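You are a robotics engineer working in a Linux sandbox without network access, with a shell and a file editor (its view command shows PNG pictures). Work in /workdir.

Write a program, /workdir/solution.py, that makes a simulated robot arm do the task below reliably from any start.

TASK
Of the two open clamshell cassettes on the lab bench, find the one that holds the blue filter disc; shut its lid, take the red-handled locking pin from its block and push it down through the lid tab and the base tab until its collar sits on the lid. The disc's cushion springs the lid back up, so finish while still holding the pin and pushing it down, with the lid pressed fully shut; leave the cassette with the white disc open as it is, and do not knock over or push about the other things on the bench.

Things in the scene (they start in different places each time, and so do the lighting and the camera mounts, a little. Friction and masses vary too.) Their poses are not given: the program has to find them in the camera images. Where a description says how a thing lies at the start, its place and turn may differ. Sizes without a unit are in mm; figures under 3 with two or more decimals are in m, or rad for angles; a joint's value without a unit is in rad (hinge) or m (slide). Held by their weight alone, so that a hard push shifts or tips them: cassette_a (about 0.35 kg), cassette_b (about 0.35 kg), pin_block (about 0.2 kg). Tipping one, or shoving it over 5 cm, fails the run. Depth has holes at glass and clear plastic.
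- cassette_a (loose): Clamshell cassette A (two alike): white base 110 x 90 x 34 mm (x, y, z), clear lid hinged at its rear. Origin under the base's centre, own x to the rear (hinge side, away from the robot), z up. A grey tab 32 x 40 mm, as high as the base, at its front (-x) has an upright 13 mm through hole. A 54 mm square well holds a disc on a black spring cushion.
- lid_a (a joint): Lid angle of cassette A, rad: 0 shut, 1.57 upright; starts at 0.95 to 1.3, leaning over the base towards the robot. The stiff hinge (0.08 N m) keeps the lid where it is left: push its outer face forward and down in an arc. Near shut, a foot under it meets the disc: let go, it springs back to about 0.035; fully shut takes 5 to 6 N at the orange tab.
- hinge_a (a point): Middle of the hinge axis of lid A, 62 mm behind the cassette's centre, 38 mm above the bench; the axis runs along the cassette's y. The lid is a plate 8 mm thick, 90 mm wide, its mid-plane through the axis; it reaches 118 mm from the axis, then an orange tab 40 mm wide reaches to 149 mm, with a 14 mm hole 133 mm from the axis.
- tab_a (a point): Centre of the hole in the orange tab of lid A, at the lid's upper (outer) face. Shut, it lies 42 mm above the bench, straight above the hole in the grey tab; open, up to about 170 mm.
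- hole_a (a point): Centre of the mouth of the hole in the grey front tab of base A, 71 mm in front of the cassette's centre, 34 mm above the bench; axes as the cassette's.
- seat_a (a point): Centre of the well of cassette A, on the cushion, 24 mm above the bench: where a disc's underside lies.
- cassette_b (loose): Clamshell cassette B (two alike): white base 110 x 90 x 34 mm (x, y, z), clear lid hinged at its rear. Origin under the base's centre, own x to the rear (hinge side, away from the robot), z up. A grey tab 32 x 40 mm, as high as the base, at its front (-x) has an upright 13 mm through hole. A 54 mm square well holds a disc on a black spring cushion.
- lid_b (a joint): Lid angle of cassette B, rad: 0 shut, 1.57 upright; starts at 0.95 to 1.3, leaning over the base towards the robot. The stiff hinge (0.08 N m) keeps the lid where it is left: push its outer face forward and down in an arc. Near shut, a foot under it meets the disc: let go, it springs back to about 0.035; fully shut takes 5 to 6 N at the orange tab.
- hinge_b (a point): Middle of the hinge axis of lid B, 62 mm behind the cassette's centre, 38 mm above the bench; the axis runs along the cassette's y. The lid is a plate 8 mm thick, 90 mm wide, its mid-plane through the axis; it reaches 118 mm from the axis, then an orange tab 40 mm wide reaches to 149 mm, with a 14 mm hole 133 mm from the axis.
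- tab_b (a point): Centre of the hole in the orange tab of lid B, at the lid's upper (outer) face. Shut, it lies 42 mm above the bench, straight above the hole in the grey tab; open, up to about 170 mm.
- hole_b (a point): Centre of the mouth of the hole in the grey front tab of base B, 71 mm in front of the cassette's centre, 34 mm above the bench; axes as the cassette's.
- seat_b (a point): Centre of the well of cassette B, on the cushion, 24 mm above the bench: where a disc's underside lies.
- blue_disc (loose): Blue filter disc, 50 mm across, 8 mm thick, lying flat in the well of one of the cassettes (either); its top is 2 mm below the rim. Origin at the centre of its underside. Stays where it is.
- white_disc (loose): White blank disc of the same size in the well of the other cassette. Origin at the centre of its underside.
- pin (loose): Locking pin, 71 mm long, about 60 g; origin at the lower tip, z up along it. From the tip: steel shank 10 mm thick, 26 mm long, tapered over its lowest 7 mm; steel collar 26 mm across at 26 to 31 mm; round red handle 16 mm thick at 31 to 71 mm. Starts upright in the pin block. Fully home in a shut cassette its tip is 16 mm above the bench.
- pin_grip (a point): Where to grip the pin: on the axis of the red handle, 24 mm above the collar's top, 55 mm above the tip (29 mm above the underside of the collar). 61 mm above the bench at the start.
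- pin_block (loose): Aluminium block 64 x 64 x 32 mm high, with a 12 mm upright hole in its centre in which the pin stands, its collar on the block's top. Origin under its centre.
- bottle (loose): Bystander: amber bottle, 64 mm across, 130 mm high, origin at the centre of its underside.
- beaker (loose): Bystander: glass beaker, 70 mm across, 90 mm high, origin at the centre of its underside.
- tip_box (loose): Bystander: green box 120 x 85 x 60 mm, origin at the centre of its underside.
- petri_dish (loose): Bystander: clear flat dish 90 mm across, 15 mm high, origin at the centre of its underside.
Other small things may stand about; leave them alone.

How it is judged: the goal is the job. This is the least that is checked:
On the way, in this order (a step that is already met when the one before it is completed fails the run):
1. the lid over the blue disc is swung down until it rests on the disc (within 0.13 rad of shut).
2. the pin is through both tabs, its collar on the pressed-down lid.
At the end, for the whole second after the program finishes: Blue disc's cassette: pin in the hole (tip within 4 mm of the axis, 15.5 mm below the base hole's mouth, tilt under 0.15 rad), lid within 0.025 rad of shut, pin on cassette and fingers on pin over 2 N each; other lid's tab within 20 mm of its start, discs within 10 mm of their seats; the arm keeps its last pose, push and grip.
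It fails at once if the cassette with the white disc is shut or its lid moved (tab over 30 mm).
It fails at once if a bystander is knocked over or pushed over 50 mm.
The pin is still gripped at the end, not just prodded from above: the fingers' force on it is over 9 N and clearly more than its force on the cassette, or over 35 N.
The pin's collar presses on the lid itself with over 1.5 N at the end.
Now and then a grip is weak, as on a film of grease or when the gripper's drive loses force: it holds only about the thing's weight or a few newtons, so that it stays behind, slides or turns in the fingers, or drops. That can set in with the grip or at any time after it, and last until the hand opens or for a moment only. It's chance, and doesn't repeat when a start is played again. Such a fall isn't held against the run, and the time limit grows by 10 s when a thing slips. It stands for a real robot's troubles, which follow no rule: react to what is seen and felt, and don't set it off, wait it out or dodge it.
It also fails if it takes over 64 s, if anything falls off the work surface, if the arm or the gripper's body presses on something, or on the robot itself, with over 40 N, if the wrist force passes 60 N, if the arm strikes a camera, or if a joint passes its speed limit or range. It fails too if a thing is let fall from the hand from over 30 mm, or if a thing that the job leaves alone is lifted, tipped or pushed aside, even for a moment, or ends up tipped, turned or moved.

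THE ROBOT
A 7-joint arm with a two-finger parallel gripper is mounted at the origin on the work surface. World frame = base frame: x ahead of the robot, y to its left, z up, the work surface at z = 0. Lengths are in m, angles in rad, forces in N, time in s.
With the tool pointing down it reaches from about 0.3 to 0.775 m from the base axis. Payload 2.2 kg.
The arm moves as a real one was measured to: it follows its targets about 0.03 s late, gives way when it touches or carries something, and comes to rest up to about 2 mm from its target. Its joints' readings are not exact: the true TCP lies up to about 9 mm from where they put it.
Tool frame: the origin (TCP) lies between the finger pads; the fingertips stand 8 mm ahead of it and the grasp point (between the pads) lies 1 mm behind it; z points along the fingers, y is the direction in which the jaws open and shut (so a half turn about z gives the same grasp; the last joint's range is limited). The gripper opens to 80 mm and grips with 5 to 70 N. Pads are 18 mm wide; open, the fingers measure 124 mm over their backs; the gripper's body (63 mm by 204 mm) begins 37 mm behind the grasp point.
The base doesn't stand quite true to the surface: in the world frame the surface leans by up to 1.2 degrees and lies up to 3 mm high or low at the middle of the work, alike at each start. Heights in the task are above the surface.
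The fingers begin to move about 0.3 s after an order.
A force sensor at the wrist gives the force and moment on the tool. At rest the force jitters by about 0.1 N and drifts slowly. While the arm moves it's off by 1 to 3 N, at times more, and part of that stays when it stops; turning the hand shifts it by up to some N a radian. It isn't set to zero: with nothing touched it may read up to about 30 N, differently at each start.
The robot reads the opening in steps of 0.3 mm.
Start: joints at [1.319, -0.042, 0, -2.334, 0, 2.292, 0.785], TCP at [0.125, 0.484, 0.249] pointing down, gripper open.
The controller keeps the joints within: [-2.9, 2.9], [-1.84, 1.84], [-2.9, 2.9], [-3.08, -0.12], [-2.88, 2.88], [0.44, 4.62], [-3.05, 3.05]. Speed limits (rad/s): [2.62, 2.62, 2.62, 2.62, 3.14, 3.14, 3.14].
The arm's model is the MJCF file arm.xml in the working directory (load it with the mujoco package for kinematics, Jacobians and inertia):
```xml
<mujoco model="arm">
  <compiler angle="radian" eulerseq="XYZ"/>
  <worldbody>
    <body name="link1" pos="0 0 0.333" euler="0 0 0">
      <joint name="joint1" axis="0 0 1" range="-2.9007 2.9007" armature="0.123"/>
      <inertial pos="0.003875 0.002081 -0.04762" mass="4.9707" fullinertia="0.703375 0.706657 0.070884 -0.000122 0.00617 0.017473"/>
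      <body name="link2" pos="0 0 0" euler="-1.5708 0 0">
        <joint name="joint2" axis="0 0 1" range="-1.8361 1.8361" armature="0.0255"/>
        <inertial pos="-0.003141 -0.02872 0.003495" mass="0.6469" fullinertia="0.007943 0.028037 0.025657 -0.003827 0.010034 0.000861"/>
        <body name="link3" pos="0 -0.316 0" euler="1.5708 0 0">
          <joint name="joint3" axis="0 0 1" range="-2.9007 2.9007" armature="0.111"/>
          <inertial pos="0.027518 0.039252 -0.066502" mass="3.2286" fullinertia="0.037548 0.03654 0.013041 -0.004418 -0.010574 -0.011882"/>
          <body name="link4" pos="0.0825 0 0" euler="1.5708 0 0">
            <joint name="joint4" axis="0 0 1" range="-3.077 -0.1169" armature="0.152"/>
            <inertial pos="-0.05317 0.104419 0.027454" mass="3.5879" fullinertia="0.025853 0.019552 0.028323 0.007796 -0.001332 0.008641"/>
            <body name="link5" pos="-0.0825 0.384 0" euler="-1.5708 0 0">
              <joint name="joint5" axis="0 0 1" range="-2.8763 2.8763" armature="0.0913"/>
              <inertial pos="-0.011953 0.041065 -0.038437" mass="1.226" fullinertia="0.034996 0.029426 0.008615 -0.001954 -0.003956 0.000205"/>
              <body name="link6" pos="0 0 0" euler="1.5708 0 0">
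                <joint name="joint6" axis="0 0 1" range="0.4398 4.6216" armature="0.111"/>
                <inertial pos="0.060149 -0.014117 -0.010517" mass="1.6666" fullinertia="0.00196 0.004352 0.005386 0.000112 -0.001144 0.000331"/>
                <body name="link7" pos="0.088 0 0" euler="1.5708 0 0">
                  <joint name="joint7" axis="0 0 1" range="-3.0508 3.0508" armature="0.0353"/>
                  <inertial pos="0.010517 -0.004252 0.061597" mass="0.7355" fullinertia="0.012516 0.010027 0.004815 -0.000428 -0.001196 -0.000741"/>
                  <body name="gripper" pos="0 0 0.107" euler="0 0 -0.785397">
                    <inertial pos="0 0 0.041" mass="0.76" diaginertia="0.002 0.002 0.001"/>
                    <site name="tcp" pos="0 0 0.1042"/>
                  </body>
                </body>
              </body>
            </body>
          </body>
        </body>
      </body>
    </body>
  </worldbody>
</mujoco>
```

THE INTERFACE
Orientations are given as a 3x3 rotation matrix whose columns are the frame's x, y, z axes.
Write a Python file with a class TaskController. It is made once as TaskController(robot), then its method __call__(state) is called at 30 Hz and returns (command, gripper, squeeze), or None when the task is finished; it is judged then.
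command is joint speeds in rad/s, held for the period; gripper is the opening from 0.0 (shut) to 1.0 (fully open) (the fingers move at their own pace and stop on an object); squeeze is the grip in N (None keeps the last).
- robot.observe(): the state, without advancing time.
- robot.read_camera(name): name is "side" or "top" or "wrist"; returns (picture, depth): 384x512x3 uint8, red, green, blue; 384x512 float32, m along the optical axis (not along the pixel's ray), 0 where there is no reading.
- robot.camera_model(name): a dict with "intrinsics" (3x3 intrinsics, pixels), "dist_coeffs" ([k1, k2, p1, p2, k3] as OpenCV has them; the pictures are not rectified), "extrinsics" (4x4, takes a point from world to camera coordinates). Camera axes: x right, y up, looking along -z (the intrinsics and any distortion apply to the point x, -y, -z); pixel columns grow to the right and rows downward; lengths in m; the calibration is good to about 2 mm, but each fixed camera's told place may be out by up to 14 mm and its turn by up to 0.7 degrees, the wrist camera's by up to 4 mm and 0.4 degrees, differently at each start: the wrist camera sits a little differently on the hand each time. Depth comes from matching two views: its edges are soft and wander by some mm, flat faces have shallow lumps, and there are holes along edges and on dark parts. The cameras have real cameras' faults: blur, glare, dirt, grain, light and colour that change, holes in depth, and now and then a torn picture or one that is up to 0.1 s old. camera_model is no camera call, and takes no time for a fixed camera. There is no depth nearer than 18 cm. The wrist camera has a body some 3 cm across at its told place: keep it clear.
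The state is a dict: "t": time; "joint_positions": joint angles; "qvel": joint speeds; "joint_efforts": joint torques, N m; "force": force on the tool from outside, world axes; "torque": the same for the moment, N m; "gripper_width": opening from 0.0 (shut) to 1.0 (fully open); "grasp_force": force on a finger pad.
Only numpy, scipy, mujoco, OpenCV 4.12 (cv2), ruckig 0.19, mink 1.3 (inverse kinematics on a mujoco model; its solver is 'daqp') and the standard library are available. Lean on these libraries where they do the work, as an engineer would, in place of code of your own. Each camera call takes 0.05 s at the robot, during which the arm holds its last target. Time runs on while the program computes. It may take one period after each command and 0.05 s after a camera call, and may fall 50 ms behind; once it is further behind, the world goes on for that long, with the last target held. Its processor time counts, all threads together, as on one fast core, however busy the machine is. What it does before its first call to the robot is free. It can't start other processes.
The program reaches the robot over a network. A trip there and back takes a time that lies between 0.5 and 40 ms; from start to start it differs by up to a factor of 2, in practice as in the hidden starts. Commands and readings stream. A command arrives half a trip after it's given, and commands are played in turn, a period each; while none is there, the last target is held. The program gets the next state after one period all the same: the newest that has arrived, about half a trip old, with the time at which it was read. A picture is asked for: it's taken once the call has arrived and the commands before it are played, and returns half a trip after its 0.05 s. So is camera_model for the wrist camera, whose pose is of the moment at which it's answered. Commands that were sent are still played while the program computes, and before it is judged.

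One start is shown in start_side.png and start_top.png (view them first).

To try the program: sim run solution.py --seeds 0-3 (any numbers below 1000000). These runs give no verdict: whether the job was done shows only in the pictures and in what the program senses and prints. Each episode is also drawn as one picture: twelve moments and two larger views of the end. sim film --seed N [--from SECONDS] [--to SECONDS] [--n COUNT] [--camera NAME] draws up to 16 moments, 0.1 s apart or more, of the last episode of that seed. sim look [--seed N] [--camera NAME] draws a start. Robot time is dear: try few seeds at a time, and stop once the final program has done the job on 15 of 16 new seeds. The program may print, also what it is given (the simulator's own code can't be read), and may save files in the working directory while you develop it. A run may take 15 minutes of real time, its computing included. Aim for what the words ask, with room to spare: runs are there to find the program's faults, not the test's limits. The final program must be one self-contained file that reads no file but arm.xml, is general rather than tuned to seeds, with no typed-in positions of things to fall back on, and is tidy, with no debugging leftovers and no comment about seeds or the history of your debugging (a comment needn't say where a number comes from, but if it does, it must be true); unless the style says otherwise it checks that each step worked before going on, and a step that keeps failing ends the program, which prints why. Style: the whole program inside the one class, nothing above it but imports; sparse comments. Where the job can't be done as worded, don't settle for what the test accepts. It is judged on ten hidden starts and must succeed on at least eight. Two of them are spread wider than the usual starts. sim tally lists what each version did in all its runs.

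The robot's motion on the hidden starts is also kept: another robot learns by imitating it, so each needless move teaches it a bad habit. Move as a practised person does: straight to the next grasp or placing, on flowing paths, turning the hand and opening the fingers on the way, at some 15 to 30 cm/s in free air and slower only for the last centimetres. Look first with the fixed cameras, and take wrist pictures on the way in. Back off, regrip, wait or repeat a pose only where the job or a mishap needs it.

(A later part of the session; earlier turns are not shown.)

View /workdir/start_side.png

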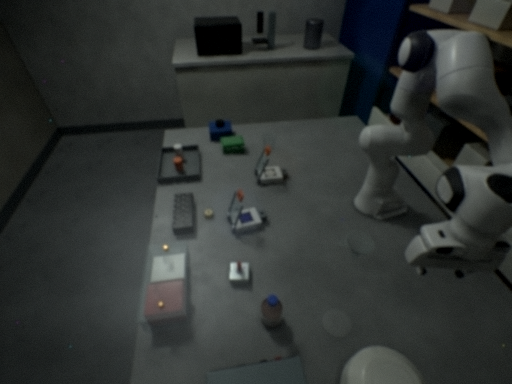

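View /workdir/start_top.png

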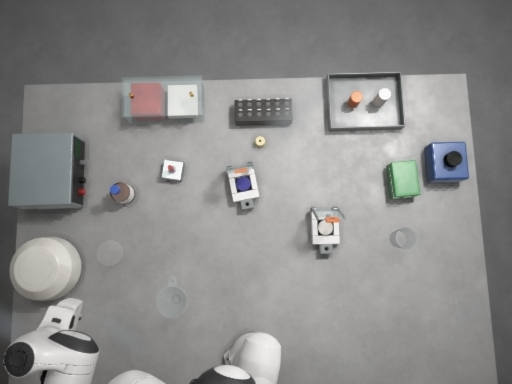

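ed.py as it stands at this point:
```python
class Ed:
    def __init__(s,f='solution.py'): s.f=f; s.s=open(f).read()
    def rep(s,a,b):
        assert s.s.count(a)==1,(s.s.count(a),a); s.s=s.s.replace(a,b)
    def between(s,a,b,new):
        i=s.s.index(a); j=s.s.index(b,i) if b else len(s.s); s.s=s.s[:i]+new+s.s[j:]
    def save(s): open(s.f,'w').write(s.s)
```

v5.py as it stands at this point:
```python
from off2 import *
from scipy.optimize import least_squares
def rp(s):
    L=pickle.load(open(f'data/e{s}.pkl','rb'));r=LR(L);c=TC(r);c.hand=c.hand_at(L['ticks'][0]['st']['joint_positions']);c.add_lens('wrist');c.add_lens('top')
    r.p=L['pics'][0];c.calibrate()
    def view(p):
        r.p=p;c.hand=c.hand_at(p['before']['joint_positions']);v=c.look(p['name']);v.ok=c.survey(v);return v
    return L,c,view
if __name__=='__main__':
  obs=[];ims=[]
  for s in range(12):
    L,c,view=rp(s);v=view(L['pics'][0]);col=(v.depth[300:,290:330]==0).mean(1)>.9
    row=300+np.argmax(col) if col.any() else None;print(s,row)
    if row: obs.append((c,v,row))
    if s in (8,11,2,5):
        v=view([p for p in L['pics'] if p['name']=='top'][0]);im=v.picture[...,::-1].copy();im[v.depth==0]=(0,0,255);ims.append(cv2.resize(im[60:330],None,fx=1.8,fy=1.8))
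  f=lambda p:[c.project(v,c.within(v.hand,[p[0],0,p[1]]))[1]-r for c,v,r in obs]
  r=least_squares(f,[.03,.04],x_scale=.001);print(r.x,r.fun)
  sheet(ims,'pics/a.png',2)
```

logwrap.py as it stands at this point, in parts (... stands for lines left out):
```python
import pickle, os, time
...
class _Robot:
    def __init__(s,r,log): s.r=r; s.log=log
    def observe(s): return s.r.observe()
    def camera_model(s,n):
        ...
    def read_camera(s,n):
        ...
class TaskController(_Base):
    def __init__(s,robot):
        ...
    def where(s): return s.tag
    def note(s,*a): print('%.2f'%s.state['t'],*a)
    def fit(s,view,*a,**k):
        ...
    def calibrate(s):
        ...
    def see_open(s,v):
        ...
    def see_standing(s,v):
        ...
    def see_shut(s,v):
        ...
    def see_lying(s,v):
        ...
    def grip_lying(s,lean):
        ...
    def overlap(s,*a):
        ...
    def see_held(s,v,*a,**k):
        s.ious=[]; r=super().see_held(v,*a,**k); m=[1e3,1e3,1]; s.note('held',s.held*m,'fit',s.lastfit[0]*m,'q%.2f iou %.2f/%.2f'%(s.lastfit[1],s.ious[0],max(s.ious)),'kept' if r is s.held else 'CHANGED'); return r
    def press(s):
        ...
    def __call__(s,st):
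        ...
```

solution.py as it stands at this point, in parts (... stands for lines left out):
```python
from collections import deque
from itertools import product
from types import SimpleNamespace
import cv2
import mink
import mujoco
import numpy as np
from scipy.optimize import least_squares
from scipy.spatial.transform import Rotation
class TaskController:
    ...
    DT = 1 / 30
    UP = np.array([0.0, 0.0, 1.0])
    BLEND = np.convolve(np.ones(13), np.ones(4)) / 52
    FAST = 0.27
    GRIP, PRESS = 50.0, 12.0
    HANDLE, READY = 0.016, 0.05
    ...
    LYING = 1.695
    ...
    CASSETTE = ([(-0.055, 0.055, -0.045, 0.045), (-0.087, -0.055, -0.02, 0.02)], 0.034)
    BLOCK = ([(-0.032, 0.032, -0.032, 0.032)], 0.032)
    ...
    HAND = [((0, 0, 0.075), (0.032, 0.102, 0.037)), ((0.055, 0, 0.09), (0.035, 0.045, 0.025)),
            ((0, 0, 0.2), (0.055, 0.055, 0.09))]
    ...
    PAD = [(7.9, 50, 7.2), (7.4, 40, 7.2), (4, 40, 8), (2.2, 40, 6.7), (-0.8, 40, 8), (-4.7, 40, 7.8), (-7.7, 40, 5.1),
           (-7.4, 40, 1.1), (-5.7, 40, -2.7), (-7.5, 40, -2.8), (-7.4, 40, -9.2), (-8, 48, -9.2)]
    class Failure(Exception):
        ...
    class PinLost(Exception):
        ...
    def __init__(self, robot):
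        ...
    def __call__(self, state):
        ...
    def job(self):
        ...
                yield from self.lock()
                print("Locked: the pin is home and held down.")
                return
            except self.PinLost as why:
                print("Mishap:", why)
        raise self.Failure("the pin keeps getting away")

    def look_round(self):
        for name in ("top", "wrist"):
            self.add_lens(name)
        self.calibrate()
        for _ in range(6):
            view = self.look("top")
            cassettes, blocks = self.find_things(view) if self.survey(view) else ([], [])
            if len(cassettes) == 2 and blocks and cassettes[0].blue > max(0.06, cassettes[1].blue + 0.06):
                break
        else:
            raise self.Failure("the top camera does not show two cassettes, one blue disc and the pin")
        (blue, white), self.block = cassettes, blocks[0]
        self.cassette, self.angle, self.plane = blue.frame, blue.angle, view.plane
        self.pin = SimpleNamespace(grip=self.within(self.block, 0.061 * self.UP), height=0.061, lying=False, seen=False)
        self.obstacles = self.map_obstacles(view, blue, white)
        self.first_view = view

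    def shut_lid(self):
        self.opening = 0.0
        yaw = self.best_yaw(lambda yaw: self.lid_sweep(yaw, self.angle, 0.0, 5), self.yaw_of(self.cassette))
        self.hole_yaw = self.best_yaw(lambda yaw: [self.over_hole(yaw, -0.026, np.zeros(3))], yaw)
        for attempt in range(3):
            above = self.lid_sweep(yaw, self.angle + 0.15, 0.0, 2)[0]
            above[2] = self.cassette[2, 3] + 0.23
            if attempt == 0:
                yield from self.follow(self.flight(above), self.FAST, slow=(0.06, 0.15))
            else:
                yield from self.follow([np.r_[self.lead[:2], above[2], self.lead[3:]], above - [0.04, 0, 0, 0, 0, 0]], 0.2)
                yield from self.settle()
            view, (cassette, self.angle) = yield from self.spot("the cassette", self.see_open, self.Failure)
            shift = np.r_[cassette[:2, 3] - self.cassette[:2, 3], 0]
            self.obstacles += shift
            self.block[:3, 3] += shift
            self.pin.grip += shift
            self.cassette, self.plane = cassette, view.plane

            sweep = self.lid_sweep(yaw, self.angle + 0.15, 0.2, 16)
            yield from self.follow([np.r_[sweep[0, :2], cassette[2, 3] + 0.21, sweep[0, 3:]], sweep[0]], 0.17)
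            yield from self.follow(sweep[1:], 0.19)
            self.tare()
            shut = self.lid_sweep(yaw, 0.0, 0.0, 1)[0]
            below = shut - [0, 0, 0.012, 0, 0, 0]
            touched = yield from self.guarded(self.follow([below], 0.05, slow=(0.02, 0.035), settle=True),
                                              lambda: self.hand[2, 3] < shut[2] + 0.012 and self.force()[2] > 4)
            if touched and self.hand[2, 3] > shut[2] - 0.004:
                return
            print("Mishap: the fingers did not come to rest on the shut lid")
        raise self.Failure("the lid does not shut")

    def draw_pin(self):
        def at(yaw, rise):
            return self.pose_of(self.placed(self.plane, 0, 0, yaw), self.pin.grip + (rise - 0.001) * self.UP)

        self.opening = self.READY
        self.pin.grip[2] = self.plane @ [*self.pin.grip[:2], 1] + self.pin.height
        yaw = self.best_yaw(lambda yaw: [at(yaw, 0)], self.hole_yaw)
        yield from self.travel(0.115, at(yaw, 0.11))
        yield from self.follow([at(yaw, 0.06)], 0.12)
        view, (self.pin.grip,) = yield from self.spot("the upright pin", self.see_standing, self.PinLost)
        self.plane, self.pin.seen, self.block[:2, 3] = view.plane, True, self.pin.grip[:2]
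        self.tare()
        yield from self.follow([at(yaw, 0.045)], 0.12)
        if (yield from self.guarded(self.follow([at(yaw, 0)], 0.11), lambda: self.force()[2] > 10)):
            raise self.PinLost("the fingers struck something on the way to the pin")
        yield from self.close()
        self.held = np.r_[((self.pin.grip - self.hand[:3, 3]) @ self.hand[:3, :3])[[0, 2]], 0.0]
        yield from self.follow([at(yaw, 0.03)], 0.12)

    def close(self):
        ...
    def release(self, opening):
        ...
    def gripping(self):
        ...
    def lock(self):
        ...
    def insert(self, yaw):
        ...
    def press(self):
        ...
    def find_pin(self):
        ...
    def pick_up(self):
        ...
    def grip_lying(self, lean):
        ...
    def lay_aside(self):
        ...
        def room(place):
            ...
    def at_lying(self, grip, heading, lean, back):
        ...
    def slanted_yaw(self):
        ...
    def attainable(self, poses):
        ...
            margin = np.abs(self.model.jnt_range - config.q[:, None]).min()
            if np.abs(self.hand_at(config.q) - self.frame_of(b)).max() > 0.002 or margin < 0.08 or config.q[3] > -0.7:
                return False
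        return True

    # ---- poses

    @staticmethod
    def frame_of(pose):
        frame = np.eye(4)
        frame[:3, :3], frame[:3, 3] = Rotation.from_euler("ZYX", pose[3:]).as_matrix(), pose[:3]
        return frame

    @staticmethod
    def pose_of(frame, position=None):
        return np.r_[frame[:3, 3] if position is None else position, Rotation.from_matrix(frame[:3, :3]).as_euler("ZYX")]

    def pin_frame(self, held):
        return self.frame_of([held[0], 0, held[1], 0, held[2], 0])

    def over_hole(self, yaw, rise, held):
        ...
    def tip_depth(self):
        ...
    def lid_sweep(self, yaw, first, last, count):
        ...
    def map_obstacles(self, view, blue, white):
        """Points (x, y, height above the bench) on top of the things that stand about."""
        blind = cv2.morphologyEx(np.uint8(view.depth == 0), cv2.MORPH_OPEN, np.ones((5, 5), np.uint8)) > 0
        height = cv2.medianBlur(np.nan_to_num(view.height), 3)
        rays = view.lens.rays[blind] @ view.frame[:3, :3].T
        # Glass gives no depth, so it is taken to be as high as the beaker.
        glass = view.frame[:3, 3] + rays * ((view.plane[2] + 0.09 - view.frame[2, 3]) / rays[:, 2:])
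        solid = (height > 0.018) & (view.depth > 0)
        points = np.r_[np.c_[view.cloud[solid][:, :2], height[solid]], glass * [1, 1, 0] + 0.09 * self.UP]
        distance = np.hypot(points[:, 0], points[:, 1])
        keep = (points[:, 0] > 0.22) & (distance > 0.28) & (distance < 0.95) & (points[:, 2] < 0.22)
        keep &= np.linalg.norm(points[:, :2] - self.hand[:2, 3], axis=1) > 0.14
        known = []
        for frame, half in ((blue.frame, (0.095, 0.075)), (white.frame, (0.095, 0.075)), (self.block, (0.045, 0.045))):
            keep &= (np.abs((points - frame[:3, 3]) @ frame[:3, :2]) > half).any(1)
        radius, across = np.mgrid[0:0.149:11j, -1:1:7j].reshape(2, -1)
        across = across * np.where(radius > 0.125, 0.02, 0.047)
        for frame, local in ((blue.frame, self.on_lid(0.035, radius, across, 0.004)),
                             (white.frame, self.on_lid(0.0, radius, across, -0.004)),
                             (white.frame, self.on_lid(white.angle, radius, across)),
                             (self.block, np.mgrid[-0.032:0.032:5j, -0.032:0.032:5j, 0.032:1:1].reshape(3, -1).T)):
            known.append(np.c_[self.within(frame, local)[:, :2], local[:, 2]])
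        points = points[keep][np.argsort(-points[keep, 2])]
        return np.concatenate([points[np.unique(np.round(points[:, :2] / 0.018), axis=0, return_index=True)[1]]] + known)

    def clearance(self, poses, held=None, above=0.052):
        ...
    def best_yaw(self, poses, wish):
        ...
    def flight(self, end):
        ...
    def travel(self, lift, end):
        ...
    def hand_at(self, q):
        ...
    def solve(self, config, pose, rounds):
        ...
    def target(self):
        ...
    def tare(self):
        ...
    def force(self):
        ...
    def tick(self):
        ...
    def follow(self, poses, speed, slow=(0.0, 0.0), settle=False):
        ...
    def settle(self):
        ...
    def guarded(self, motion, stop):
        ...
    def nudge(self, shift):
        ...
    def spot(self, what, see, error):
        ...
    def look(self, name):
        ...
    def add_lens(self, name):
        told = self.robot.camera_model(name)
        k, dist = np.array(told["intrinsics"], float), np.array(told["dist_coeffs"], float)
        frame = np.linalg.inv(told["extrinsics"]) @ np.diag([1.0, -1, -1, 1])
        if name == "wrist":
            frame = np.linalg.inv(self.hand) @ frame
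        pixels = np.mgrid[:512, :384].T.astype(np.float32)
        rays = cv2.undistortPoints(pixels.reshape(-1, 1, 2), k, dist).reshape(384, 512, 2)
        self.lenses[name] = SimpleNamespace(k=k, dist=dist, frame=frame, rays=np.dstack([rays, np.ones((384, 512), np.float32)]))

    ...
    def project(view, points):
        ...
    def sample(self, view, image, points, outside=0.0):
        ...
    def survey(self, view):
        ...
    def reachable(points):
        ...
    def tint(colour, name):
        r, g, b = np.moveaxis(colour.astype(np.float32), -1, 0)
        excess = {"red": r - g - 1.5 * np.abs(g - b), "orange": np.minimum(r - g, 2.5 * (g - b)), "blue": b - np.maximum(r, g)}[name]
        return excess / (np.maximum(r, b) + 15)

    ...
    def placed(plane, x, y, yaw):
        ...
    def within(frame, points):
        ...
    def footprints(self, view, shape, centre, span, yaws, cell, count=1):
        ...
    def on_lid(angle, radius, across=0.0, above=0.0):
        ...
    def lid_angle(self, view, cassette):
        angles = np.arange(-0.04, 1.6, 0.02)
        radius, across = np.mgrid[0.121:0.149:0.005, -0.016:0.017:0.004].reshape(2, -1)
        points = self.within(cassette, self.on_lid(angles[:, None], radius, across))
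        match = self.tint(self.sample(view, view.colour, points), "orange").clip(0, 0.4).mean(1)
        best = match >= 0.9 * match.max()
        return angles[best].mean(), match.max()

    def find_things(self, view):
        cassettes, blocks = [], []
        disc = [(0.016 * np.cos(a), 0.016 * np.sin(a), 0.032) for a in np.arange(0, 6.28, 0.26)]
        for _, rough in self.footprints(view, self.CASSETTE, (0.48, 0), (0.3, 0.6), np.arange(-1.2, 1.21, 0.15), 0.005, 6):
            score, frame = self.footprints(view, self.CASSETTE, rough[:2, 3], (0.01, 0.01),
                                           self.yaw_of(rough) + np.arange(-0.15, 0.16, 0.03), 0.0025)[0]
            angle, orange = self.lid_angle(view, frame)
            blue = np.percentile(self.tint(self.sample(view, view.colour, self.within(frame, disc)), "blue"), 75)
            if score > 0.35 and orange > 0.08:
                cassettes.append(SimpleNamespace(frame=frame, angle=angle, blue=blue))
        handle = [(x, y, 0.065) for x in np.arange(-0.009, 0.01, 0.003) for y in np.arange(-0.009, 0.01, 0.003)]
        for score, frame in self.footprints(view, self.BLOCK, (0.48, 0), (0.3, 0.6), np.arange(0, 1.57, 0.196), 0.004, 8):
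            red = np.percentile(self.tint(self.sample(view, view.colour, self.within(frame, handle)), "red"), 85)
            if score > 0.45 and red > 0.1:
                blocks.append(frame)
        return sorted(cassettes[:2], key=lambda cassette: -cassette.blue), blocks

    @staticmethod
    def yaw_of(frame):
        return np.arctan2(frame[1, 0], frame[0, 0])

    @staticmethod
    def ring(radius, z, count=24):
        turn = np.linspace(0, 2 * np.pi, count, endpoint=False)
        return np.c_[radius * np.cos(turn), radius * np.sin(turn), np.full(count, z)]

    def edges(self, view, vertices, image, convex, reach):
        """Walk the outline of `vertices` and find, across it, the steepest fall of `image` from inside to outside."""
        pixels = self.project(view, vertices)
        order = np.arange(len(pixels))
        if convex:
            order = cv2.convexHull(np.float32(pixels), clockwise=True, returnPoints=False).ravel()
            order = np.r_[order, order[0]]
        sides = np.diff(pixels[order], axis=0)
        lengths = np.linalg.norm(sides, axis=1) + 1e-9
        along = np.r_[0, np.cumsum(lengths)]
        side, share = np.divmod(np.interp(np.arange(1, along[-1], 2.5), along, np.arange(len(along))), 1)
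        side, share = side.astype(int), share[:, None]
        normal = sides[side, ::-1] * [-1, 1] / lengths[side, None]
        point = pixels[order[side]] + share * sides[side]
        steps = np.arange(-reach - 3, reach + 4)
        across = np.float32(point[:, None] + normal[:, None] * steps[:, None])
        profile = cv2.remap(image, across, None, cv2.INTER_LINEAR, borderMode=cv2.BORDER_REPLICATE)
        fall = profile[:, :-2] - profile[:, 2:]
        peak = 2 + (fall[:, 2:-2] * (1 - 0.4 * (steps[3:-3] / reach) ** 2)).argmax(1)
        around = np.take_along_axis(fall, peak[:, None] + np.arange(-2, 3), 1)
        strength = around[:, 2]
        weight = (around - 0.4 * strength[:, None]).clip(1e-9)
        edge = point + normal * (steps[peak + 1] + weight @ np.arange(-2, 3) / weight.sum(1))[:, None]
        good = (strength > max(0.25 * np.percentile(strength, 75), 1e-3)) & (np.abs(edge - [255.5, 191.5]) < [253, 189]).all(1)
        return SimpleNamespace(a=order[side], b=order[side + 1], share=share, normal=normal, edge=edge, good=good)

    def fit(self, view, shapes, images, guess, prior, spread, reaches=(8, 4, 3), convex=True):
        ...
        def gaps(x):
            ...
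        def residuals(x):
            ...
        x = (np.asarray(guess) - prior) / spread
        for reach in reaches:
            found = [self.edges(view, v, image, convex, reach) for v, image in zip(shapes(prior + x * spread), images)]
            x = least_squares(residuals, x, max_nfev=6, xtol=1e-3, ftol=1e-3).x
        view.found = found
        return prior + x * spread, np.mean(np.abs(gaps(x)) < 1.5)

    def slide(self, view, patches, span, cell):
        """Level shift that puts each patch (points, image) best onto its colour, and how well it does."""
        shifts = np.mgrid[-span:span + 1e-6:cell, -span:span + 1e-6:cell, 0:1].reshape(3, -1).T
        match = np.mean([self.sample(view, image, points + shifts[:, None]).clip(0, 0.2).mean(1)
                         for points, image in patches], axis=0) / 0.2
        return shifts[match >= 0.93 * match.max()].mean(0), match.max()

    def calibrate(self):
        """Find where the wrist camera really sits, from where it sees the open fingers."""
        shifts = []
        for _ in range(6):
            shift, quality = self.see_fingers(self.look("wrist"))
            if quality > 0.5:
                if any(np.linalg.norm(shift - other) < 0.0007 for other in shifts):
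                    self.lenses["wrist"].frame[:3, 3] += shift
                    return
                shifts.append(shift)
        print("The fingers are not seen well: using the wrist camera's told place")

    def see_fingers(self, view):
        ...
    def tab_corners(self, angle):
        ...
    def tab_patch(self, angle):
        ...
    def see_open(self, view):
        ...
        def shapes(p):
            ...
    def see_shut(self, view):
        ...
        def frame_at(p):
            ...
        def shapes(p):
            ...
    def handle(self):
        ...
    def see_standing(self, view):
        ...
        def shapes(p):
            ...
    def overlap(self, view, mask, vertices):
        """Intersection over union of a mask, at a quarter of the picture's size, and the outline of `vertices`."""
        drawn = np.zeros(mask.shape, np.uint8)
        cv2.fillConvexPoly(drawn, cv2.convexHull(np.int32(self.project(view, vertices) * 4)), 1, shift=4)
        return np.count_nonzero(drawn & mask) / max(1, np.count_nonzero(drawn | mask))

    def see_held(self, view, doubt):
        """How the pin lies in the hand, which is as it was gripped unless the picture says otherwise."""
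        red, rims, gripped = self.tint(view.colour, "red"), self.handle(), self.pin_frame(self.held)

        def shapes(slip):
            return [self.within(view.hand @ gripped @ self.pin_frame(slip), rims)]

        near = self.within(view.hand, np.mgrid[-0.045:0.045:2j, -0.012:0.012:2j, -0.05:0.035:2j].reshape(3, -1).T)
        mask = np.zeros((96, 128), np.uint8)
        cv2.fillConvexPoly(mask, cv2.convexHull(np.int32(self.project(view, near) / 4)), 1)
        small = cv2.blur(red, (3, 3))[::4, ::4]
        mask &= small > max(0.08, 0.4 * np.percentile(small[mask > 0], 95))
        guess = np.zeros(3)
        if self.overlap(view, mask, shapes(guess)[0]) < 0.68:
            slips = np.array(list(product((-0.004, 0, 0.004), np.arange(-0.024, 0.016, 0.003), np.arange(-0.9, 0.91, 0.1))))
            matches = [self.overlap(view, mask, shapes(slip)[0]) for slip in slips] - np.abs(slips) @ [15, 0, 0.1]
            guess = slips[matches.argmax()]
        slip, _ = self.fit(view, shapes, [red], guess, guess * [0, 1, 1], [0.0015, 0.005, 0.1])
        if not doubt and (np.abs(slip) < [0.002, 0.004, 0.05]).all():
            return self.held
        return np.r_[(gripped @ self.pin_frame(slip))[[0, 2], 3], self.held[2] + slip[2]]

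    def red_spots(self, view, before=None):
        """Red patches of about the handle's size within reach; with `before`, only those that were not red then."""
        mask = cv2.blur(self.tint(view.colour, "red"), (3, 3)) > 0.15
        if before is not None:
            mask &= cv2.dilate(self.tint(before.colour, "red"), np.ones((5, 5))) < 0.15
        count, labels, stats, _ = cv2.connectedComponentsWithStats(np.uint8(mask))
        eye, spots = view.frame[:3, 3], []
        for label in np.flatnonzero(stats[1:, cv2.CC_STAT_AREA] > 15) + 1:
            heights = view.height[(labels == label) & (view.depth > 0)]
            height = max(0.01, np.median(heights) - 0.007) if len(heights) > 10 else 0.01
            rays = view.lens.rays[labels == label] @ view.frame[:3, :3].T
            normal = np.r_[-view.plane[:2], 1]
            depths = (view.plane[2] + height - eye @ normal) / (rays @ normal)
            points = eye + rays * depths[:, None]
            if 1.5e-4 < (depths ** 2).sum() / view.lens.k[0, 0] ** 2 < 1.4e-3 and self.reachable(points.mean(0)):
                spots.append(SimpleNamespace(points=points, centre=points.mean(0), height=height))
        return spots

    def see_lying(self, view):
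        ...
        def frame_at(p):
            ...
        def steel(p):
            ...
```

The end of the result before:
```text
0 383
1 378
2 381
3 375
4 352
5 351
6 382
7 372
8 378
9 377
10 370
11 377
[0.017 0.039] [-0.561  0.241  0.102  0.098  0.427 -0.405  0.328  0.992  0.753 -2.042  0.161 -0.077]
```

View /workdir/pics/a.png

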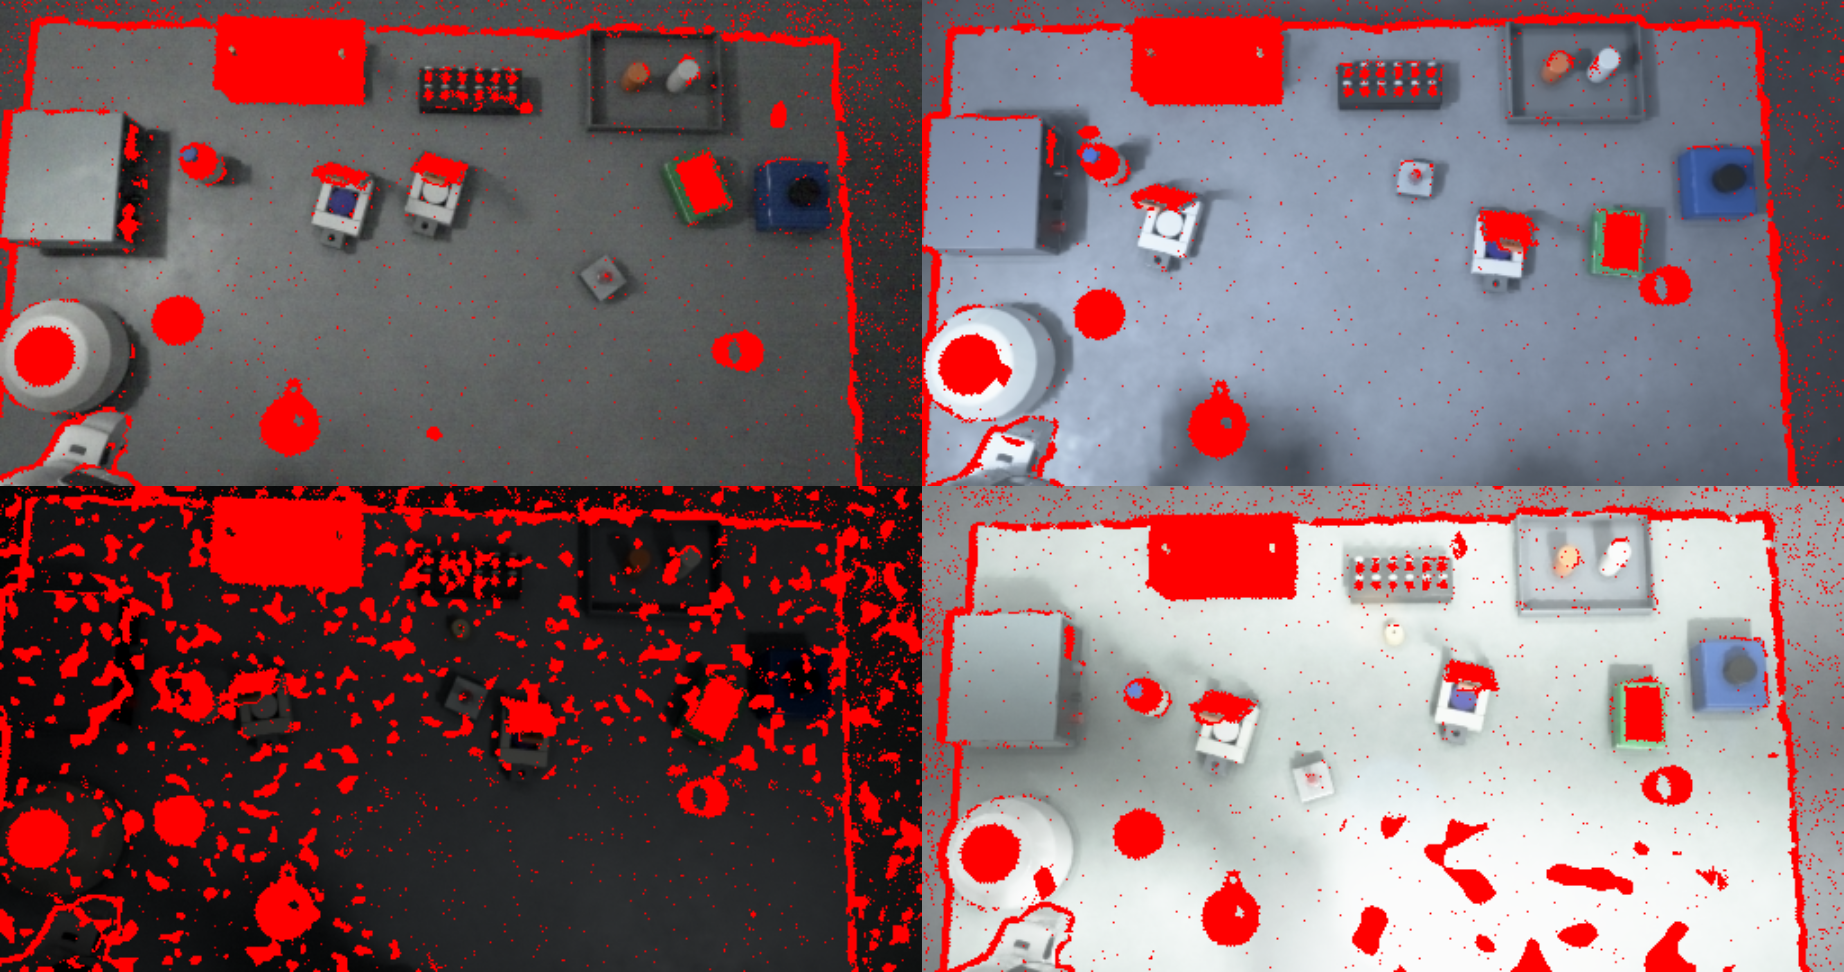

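```bash
cd /workdir; python - <<'E'
from ed import Ed
e=Ed()
e.between('    def look_round','    def draw_pin','''    def look_round(self):
        for name in ("top", "wrist"):
            self.add_lens(name)
        self.calibrate()
        pictures, depths = [], []
        for _ in range(6):
            view = self.look("top")
            pictures.append(view.picture)
            depths.append(view.depth)
            if len(pictures) > 1:
                view.picture = np.mean(pictures, axis=0, dtype=np.float32)
                view.depth = np.sum(depths, axis=0) / np.float32(np.count_nonzero(depths, axis=0).clip(1))
            cassettes, block = self.find_things(view) if self.survey(view) else ([], None)
            if len(cassettes) == 2 and block is not None and cassettes[0].blue > cassettes[1].blue + 0.04:
                break
        else:
            raise self.Failure("the top camera does not show two cassettes, one blue disc and the pin")
        blue, white = cassettes
        self.cassette, self.angle, self.block, self.plane = blue.frame, blue.angle, block, view.plane
        self.pin = SimpleNamespace(grip=self.within(block, 0.061 * self.UP), height=0.061, lying=False, seen=False)
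        self.obstacles = self.map_obstacles(view, blue, white)
        self.first_view = view

'''+e.s[e.s.index('    def shut_lid'):e.s.index('    def draw_pin')])
e.rep('''        blind = cv2.morphologyEx(np.uint8(view.depth == 0), cv2.MORPH_OPEN, np.ones((5, 5), np.uint8)) > 0
        height = cv2.medianBlur(np.nan_to_num(view.height), 3)
        rays = view.lens.rays[blind] @ view.frame[:3, :3].T
        # Glass gives no depth, so it is taken to be as high as the beaker.
''','''        height = cv2.medianBlur(np.nan_to_num(view.height), 3)
        # Glass gives no depth, so any large gap in the depth is taken to be as high as the beaker.
        disc = cv2.getStructuringElement(cv2.MORPH_ELLIPSE, (19, 19))
        gaps = cv2.filter2D(np.float32((view.depth == 0) | (height > 0.04)), -1, disc / disc.sum()) > 0.72
        rays = view.lens.rays[(cv2.dilate(np.uint8(gaps), disc) > 0) & (view.depth == 0)] @ view.frame[:3, :3].T
''')
e.between('    def find_things','    @staticmethod\n    def yaw_of','''    def find_things(self, view):
        """The two cassettes, the one with the bluer disc first, and the frame of the block with the pin."""
        def colour(frame, points, name, percentile):
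            return np.percentile(self.tint(self.sample(view, view.colour, self.within(frame, points)), name), percentile)

        middle, span = (0.48, 0), (0.3, 0.6)
        cassettes, blocks = [], []
        for _, rough in self.footprints(view, self.CASSETTE, middle, span, np.arange(-1.2, 1.21, 0.15), 0.005, 6):
            yaws = self.yaw_of(rough) + np.arange(-0.15, 0.16, 0.03)
            score, frame = self.footprints(view, self.CASSETTE, rough[:2, 3], (0.01, 0.01), yaws, 0.0025)[0]
            angle, orange = self.lid_angle(view, frame)
            if score > 0.25 and orange > 0.04:
                blue = colour(frame, self.ring(0.017, 0.032), "blue", 75)
                cassettes.append(SimpleNamespace(frame=frame, angle=angle, blue=blue, score=score + orange))
        cassettes = sorted(cassettes, key=lambda cassette: -cassette.score)[:2]
        handle = np.mgrid[-0.009:0.009:7j, -0.009:0.009:7j, 0.065:1].reshape(3, -1).T
        for score, frame in self.footprints(view, self.BLOCK, middle, span, np.arange(0, 1.57, 0.196), 0.004, 8):
            score += min(0.25, colour(frame, handle, "red", 85))
            if score > 0.55 and all(np.linalg.norm((frame - c.frame)[:2, 3]) > 0.07 for c in cassettes):
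                blocks.append((score, frame))
        block = max(blocks, key=lambda entry: entry[0])[1] if blocks else None
        return sorted(cassettes, key=lambda cassette: -cassette.blue), block

''')
e.rep("angles = np.arange(-0.04, 1.6, 0.02)","angles = np.arange(0.7, 1.55, 0.02)")
e.between('    def slide','    def calibrate','''    def slide(self, view, patches, span, cell):
        """Level shift that puts each patch (points, image) best onto its colour, and how plainly the faintest shows."""
        shifts = np.mgrid[-span:span + 1e-6:cell, -span:span + 1e-6:cell, 0:1].reshape(3, -1).T
        values = [self.sample(view, image, points + shifts[:, None]) for points, image in patches]
        levels = [np.clip(0.6 * np.percentile(v, 75, axis=1).max(), 0.03, 0.2) for v in values]
        match = np.mean([(v / level).clip(0, 1).mean(1) for v, level in zip(values, levels)], axis=0)
        return shifts[match >= 0.93 * match.max()].mean(0), min(np.percentile(v[match.argmax()], 80) for v in values) / 0.08

''')
e.rep('''& (np.abs(edge - [255.5, 191.5]) < [253, 189]).all(1)''','''& (edge > 2).all(1) & (edge < [509, view.lens.rows - 3]).all(1)''')
e.rep("        self.lenses[name] = SimpleNamespace(k=k, dist=dist, frame=frame, rays=np.dstack([rays, np.ones((384, 512), np.float32)]))",
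"        rays = np.dstack([rays, np.ones((384, 512), np.float32)])\n        self.lenses[name] = SimpleNamespace(k=k, dist=dist, frame=frame, rays=rays, rows=384)")
e.rep('''        shifts = []
        for _ in range(6):
            shift, quality = self.see_fingers(self.look("wrist"))
''','''        lens, shifts = self.lenses["wrist"], []
        for _ in range(6):
            shift, quality = self.see_fingers(self.look("wrist"))
''')
e.rep('''                    self.lenses["wrist"].frame[:3, 3] += shift
''','''                    lens.frame[:3, 3] += shift
                    body_edge = self.project(SimpleNamespace(frame=lens.frame, lens=lens), [0.017, 0, 0.039])
                    lens.rows = min(lens.rows, int(body_edge[1]))
''')
e.rep('''        return np.count_nonzero(drawn & mask)''','''        drawn[view.lens.rows // 4:] = 0
        return np.count_nonzero(drawn & mask)''')
e.rep("max(0.08, 0.4 * np.percentile(small[mask > 0], 95))","max(0.05, 0.25 * np.percentile(small[mask > 0], 95))")
e.rep("shapes(guess)[0]) < 0.68","shapes(guess)[0]) < 0.62")
e.rep("[0.002, 0.004, 0.05]","[0.0025, 0.004, 0.06]")
e.save()
E
cat > t1.py <<'E'
from v5 import *
import sys
from types import SimpleNamespace as NS
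rng=np.random.default_rng(0)
for s in map(int,sys.argv[1:]):
    L,c,view=rp(s);top=[p for p in L['pics'] if p['name']=='top'][0];ref=None
    out=[]
    for gain in (1,.5,1.5):
        p=dict(top);p['im']=np.clip(top['im']*gain+(gain<1)*rng.normal(0,1.5,top['im'].shape),0,255).astype('u1');v=view(p);cs,b=c.find_things(v)
        if gain==1: ref=(cs,b);c.block=b;c.obstacles=c.map_obstacles(v,*cs);c.cassette,c.angle=cs[0].frame,cs[0].angle;c.pin=NS(grip=b[:3,3],height=.061,seen=False)
        out.append('%s %s %s'%(np.array([k.score for k in cs]).round(2),np.array([k.blue for k in cs]).round(2),b is not None and len(cs)==2 and np.abs(b-ref[1])[:2,3].max()<.006 and np.abs(cs[0].frame-ref[0][0].frame)[:2,3].max()<.008))
    print(s,' | '.join(out),len(c.obstacles))
    o=[]
    for p in L['pics']:
        if p['before']['t']<1 or p['name']!='wrist' or p['tag']=='find_pin': continue
        v=view(p)
        if p['held'] is not None:
            f,q=c.see_shut(v);c.held=p['held'];ious=[];ov=c.overlap;c.overlap=lambda *a:(ious.append(ov(*a)),ious[-1])[1];h=c.see_held(v,True)-c.held;c.overlap=ov
            o.append('shut q%.2f held %s tip %.1f iou %.2f'%(q,h*[1e3,1e3,1],(h[0]-.055*h[2])*1e3,ious[0]))
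        elif p['tag']=='shut_lid':
            f,a,q=c.see_open(v);c.pin.grip=c.pin.grip+(f-c.cassette)[:3,3];c.cassette=f;o.append('open q%.2f'%q)
        else: o.append('pin q%.2f'%c.see_standing(v)[1])
    print('     ',*o)
E
python t1.py 0 1 2 3 4 5 6 7 8 9 10 11
```

```text
0 [0.82 0.88] [ 0.25 -0.08] True | [0.8  0.87] [ 0.23 -0.07] True | [0.74 0.81] [ 0.29 -0.02] True 978
      open q0.84 pin q0.98 shut q0.63 held [-0.165  0.792  0.034] tip -2.0 iou 0.80
1 [0.83 0.86] [ 0.42 -0.05] True | [0.82 0.85] [ 0.34 -0.04] True | [0.84 0.87] [ 0.45 -0.05] True 1030
      open q0.86 pin q0.92 shut q0.98 held [0.151 1.164 0.007] tip -0.2 iou 0.84
2 [0.89 0.9 ] [ 0.42 -0.02] True | [0.85 0.87] [ 0.38 -0.03] True | [0.9  0.91] [ 0.44 -0.03] True 1008
      open q0.88 pin q0.97 shut q0.92 held [0.476 1.447 0.026] tip -0.9 iou 0.66
3 [0.9  0.97] [ 0.35 -0.1 ] True | [0.88 0.95] [ 0.31 -0.07] True | [0.77 0.87] [ 0.36 -0.09] True 1019
      open q0.92 pin q0.93 shut q0.75 held [0.606 0.022 0.015] tip -0.2 iou 0.88
4 [0.85 0.85] [ 0.37 -0.06] True | [0.83 0.8 ] [ 0.34 -0.05] True | [0.85 0.86] [ 0.39 -0.06] True 1042
      open q0.79 pin q0.94 shut q0.97 held [0.358 1.157 0.011] tip -0.3 iou 0.53
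5 [0.83 0.81] [ 0.36 -0.11] True | [0.81 0.79] [ 0.33 -0.11] True | [0.82 0.76] [ 0.38 -0.17] True 1020
      open q0.87 pin q0.91 shut q0.98 held [ 0.17  -0.009  0.034] tip -1.7 iou 0.64
6 [0.82 0.87] [ 0.4  -0.04] True | [0.79 0.84] [ 0.34 -0.06] True | [0.83 0.89] [ 0.42 -0.04] True 1003
      open q0.81 pin q0.95 shut q1.00 held [-0.065  0.781  0.018] tip -1.0 iou 0.66
7 [0.84 0.79] [ 0.36 -0.16] True | [0.82 0.77] [ 0.32 -0.15] True | [0.72 0.66] [ 0.37 -0.05] True 1018
      open q0.93 pin q0.93 shut q0.65 held [0.896 0.294 0.007] tip 0.5 iou 0.89
8 [0.77 0.79] [ 0.12 -0.08] True | [0.66 0.66] [0.14 0.  ] True | [0.79 0.81] [ 0.13 -0.09] True 1093
      open q0.68 pin q0.90 shut q1.00 held [0.372 1.754 0.017] tip -0.5 iou 0.69
9 [0.73 0.63] [ 0.45 -0.01] True | [0.73 0.62] [ 0.43 -0.  ] True | [] [] False 1010
      open q0.77 pin q0.46 pin q0.65 pin q0.64 pin q0.68 pin q0.65 pin q1.00 pin q0.60 shut q1.00 held [-2.233  0.427  0.028] tip -3.8 iou 0.52
10 [0.82 0.84] [ 0.47 -0.07] True | [0.79 0.82] [ 0.44 -0.05] True | [0.72 0.76] [ 0.48 -0.01] True 1005
      open q0.73 pin q0.98 shut q0.97 held [0.13  1.054 0.021] tip -1.0 iou 0.62
11 [0.77 0.79] [ 0.34 -0.01] True | [0.75 0.77] [ 0.32 -0.  ] True | [0.68 0.74] [0.26 0.  ] True 1079
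      open q0.81 pin q0.82 shut q1.00 held [-1.15   0.39   0.021] tip -2.3 iou 0.51
```

```bash
cd /workdir; cat > t2.py <<'E'
from v5 import *
import sys
ims=[]
for s in map(int,sys.argv[1:]):
    L,c,view=rp(s);p=[p for p in L['pics'] if p['held'] is not None][0];v=view(p)
    red=c.tint(v.colour,'red')
    a=v.picture[224:,240:400,::-1];b=cv2.applyColorMap(np.clip(red*500,0,255).astype('u1'),cv2.COLORMAP_TURBO)[224:,240:400]
    ims+=[cv2.resize(x,None,fx=2,fy=2) for x in (a,b)]
    if s==9: cv2.imwrite('pics/b.png',cv2.resize([p for p in L['pics'] if p['name']=='top'][0]['im'][100:260,100:400,::-1],None,fx=4,fy=4))
sheet(ims,'pics/a.png',6)
E
python t2.py 2 4 5 6 8 9 10 11 3
```

View /workdir/pics/a.png

View /workdir/pics/b.png

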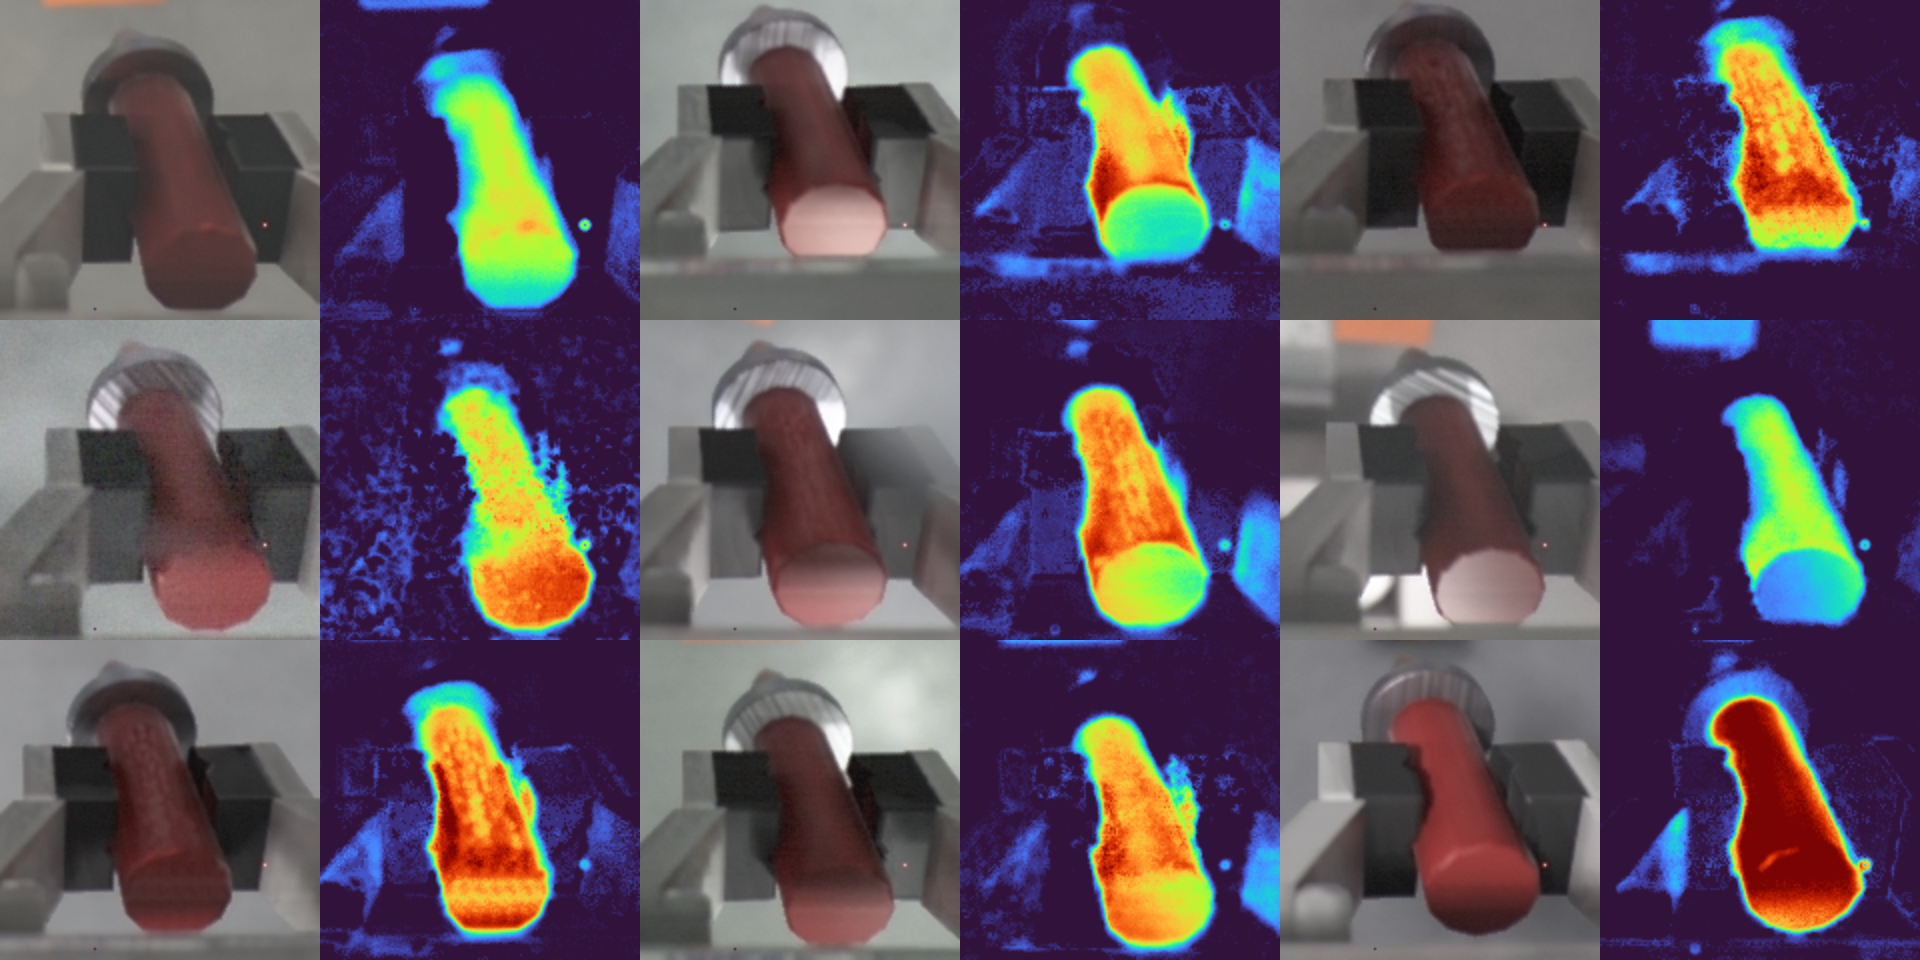

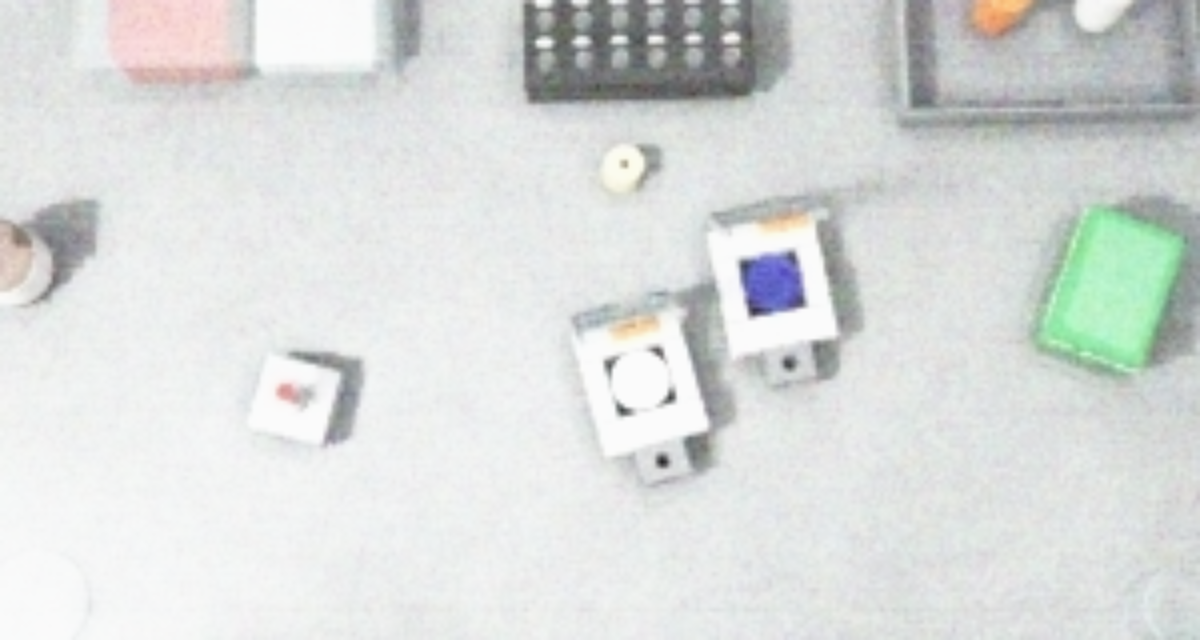

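```bash
cd /workdir; python - <<'E'
from ed import Ed
e=Ed()
e.between('        excess = {"red"','    @staticmethod\n    def placed','''        if name == "red":
            excess = r - g - 1.5 * np.abs(g - b)
        elif name == "orange":
            excess = np.minimum(0.65 * (r - b), 2.5 * (g - b))
        else:
            excess = b - np.maximum(r, g)
        return excess / (np.maximum(r, b) + 15)

    def red_mask(self, view, level):
        red, orange = (cv2.blur(self.tint(view.colour, name), (3, 3)) for name in ("red", "orange"))
        return red > np.maximum(orange, level)

''')
e.between('        small = cv2.blur(red','        guess = np.zeros(3)','''        mask &= self.red_mask(view, max(0.05, 0.25 * np.percentile(red[::4, ::4][mask > 0], 95)))[::4, ::4]
''')
e.rep('mask = cv2.blur(self.tint(view.colour, "red"), (3, 3)) > 0.15','mask = self.red_mask(view, 0.12)')
e.rep('''cv2.dilate(self.tint(before.colour, "red"), np.ones((5, 5))) < 0.15''','''cv2.dilate(np.uint8(self.red_mask(before, 0.1)), np.ones((7, 7))) == 0''')
e.rep('''            return self.held
        return np.r_[(gripped''','''            slip, _ = self.fit(view, shapes, [red], slip, np.zeros(3), [0.001, 0.0007, 0.005], (3,))
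        return np.r_[(gripped''')
e.rep("if score > 0.25 and orange > 0.04:","if score + orange > 0.45:")
e.rep("SimpleNamespace(frame=frame, angle=angle, blue=blue, score=score + orange)","SimpleNamespace(frame=frame, angle=angle, blue=blue, score=score + orange)")
e.rep('''        best = match >= 0.9 * match.max()
        return angles[best].mean(), match.max()''','''        best = match >= (0.9 * match.max() if match.max() > 0.02 else 0)
        return angles[best].mean(), match.max()''')
e.rep("shapes(guess)[0]) < 0.62","shapes(guess)[0]) < 0.7")
e.save()
e=Ed('logwrap.py');e.rep("'kept' if r is s.held else 'CHANGED'","'->',r*m");e.save()
E
sed -i 's/h=c.see_held(v,True)/h=c.see_held(v,False)/' t1.py; python t1.py 0 1 2 3 4 5 6 7 8 9 10 11
```

```text
0 [0.81 0.89] [ 0.25 -0.08] True | [0.79 0.87] [ 0.23 -0.07] True | [0.74 0.82] [ 0.29 -0.02] True 978
      open q0.90 pin q0.98 shut q0.90 held [-0.377  0.533  0.005] tip -0.7 iou 0.81
1 [0.83 0.85] [ 0.42 -0.05] True | [0.82 0.84] [ 0.34 -0.04] True | [0.84 0.86] [ 0.45 -0.05] True 1030
      open q0.85 pin q0.90 shut q0.99 held [0.029 1.027 0.001] tip -0.0 iou 0.87
2 [0.87 0.9 ] [ 0.42 -0.02] True | [0.84 0.87] [ 0.38 -0.03] True | [0.88 0.91] [ 0.44 -0.03] True 1008
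      open q0.88 pin q0.97 shut q0.94 held [0.373 1.211 0.002] tip 0.2 iou 0.80
3 [0.89 0.97] [ 0.35 -0.1 ] True | [0.87 0.95] [ 0.31 -0.07] True | [0.83 0.91] [ 0.36 -0.09] True 1019
      open q0.92 pin q0.93 shut q0.76 held [ 0.519 -0.088  0.003] tip 0.3 iou 0.88
4 [0.84 0.83] [ 0.37 -0.06] True | [0.82 0.79] [ 0.34 -0.05] True | [0.84 0.84] [ 0.39 -0.06] True 1042
      open q0.81 pin q0.94 shut q0.95 held [0.189 0.964 0.002] tip 0.1 iou 0.70
5 [0.82 0.8 ] [ 0.36 -0.11] True | [0.8  0.78] [ 0.33 -0.11] True | [0.81 0.76] [ 0.38 -0.17] True 1020
      open q0.87 pin q0.91 shut q0.96 held [-0.073 -0.147  0.003] tip -0.3 iou 0.83
6 [0.81 0.87] [ 0.4  -0.04] True | [0.78 0.84] [ 0.34 -0.06] True | [0.82 0.88] [ 0.42 -0.04] True 1003
      open q0.81 pin q0.95 shut q1.00 held [-0.215  0.614  0.004] tip -0.4 iou 0.83
7 [0.85 0.81] [ 0.36 -0.16] True | [0.83 0.79] [ 0.32 -0.15] True | [0.79 0.75] [ 0.37 -0.05] True 1018
      open q0.94 pin q0.93 shut q0.68 held [0.814 0.2   0.001] tip 0.7 iou 0.89
8 [0.76 0.78] [ 0.12 -0.08] True | [0.66 0.67] [0.14 0.  ] True | [0.78 0.81] [ 0.13 -0.09] True 1093
      open q0.68 pin q0.92 shut q1.00 held [0.174 1.525 0.003] tip 0.0 iou 0.76
9 [0.77 0.67] [ 0.45 -0.01] True | [0.76 0.66] [ 0.43 -0.  ] True | [0.66 0.55] [0.39 0.  ] True 1010
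      open q0.77 pin q0.47 pin q0.65 pin q0.64 pin q0.67 pin q0.65 pin q1.00 pin q0.57 shut q0.99 held [-2.373  0.46   0.005] tip -2.6 iou 0.74
10 [0.8  0.86] [ 0.47 -0.07] True | [0.78 0.84] [ 0.44 -0.05] True | [0.73 0.78] [ 0.48 -0.01] True 1005
      open q0.75 pin q0.98 shut q0.96 held [-0.147  0.831  0.003] tip -0.3 iou 0.81
11 [0.76 0.79] [ 0.34 -0.01] True | [0.75 0.76] [ 0.32 -0.  ] True | [0.7  0.75] [0.26 0.  ] True 1079
      open q0.82 pin q0.82 shut q1.00 held [-1.261  0.319  0.004] tip -1.5 iou 0.63
```

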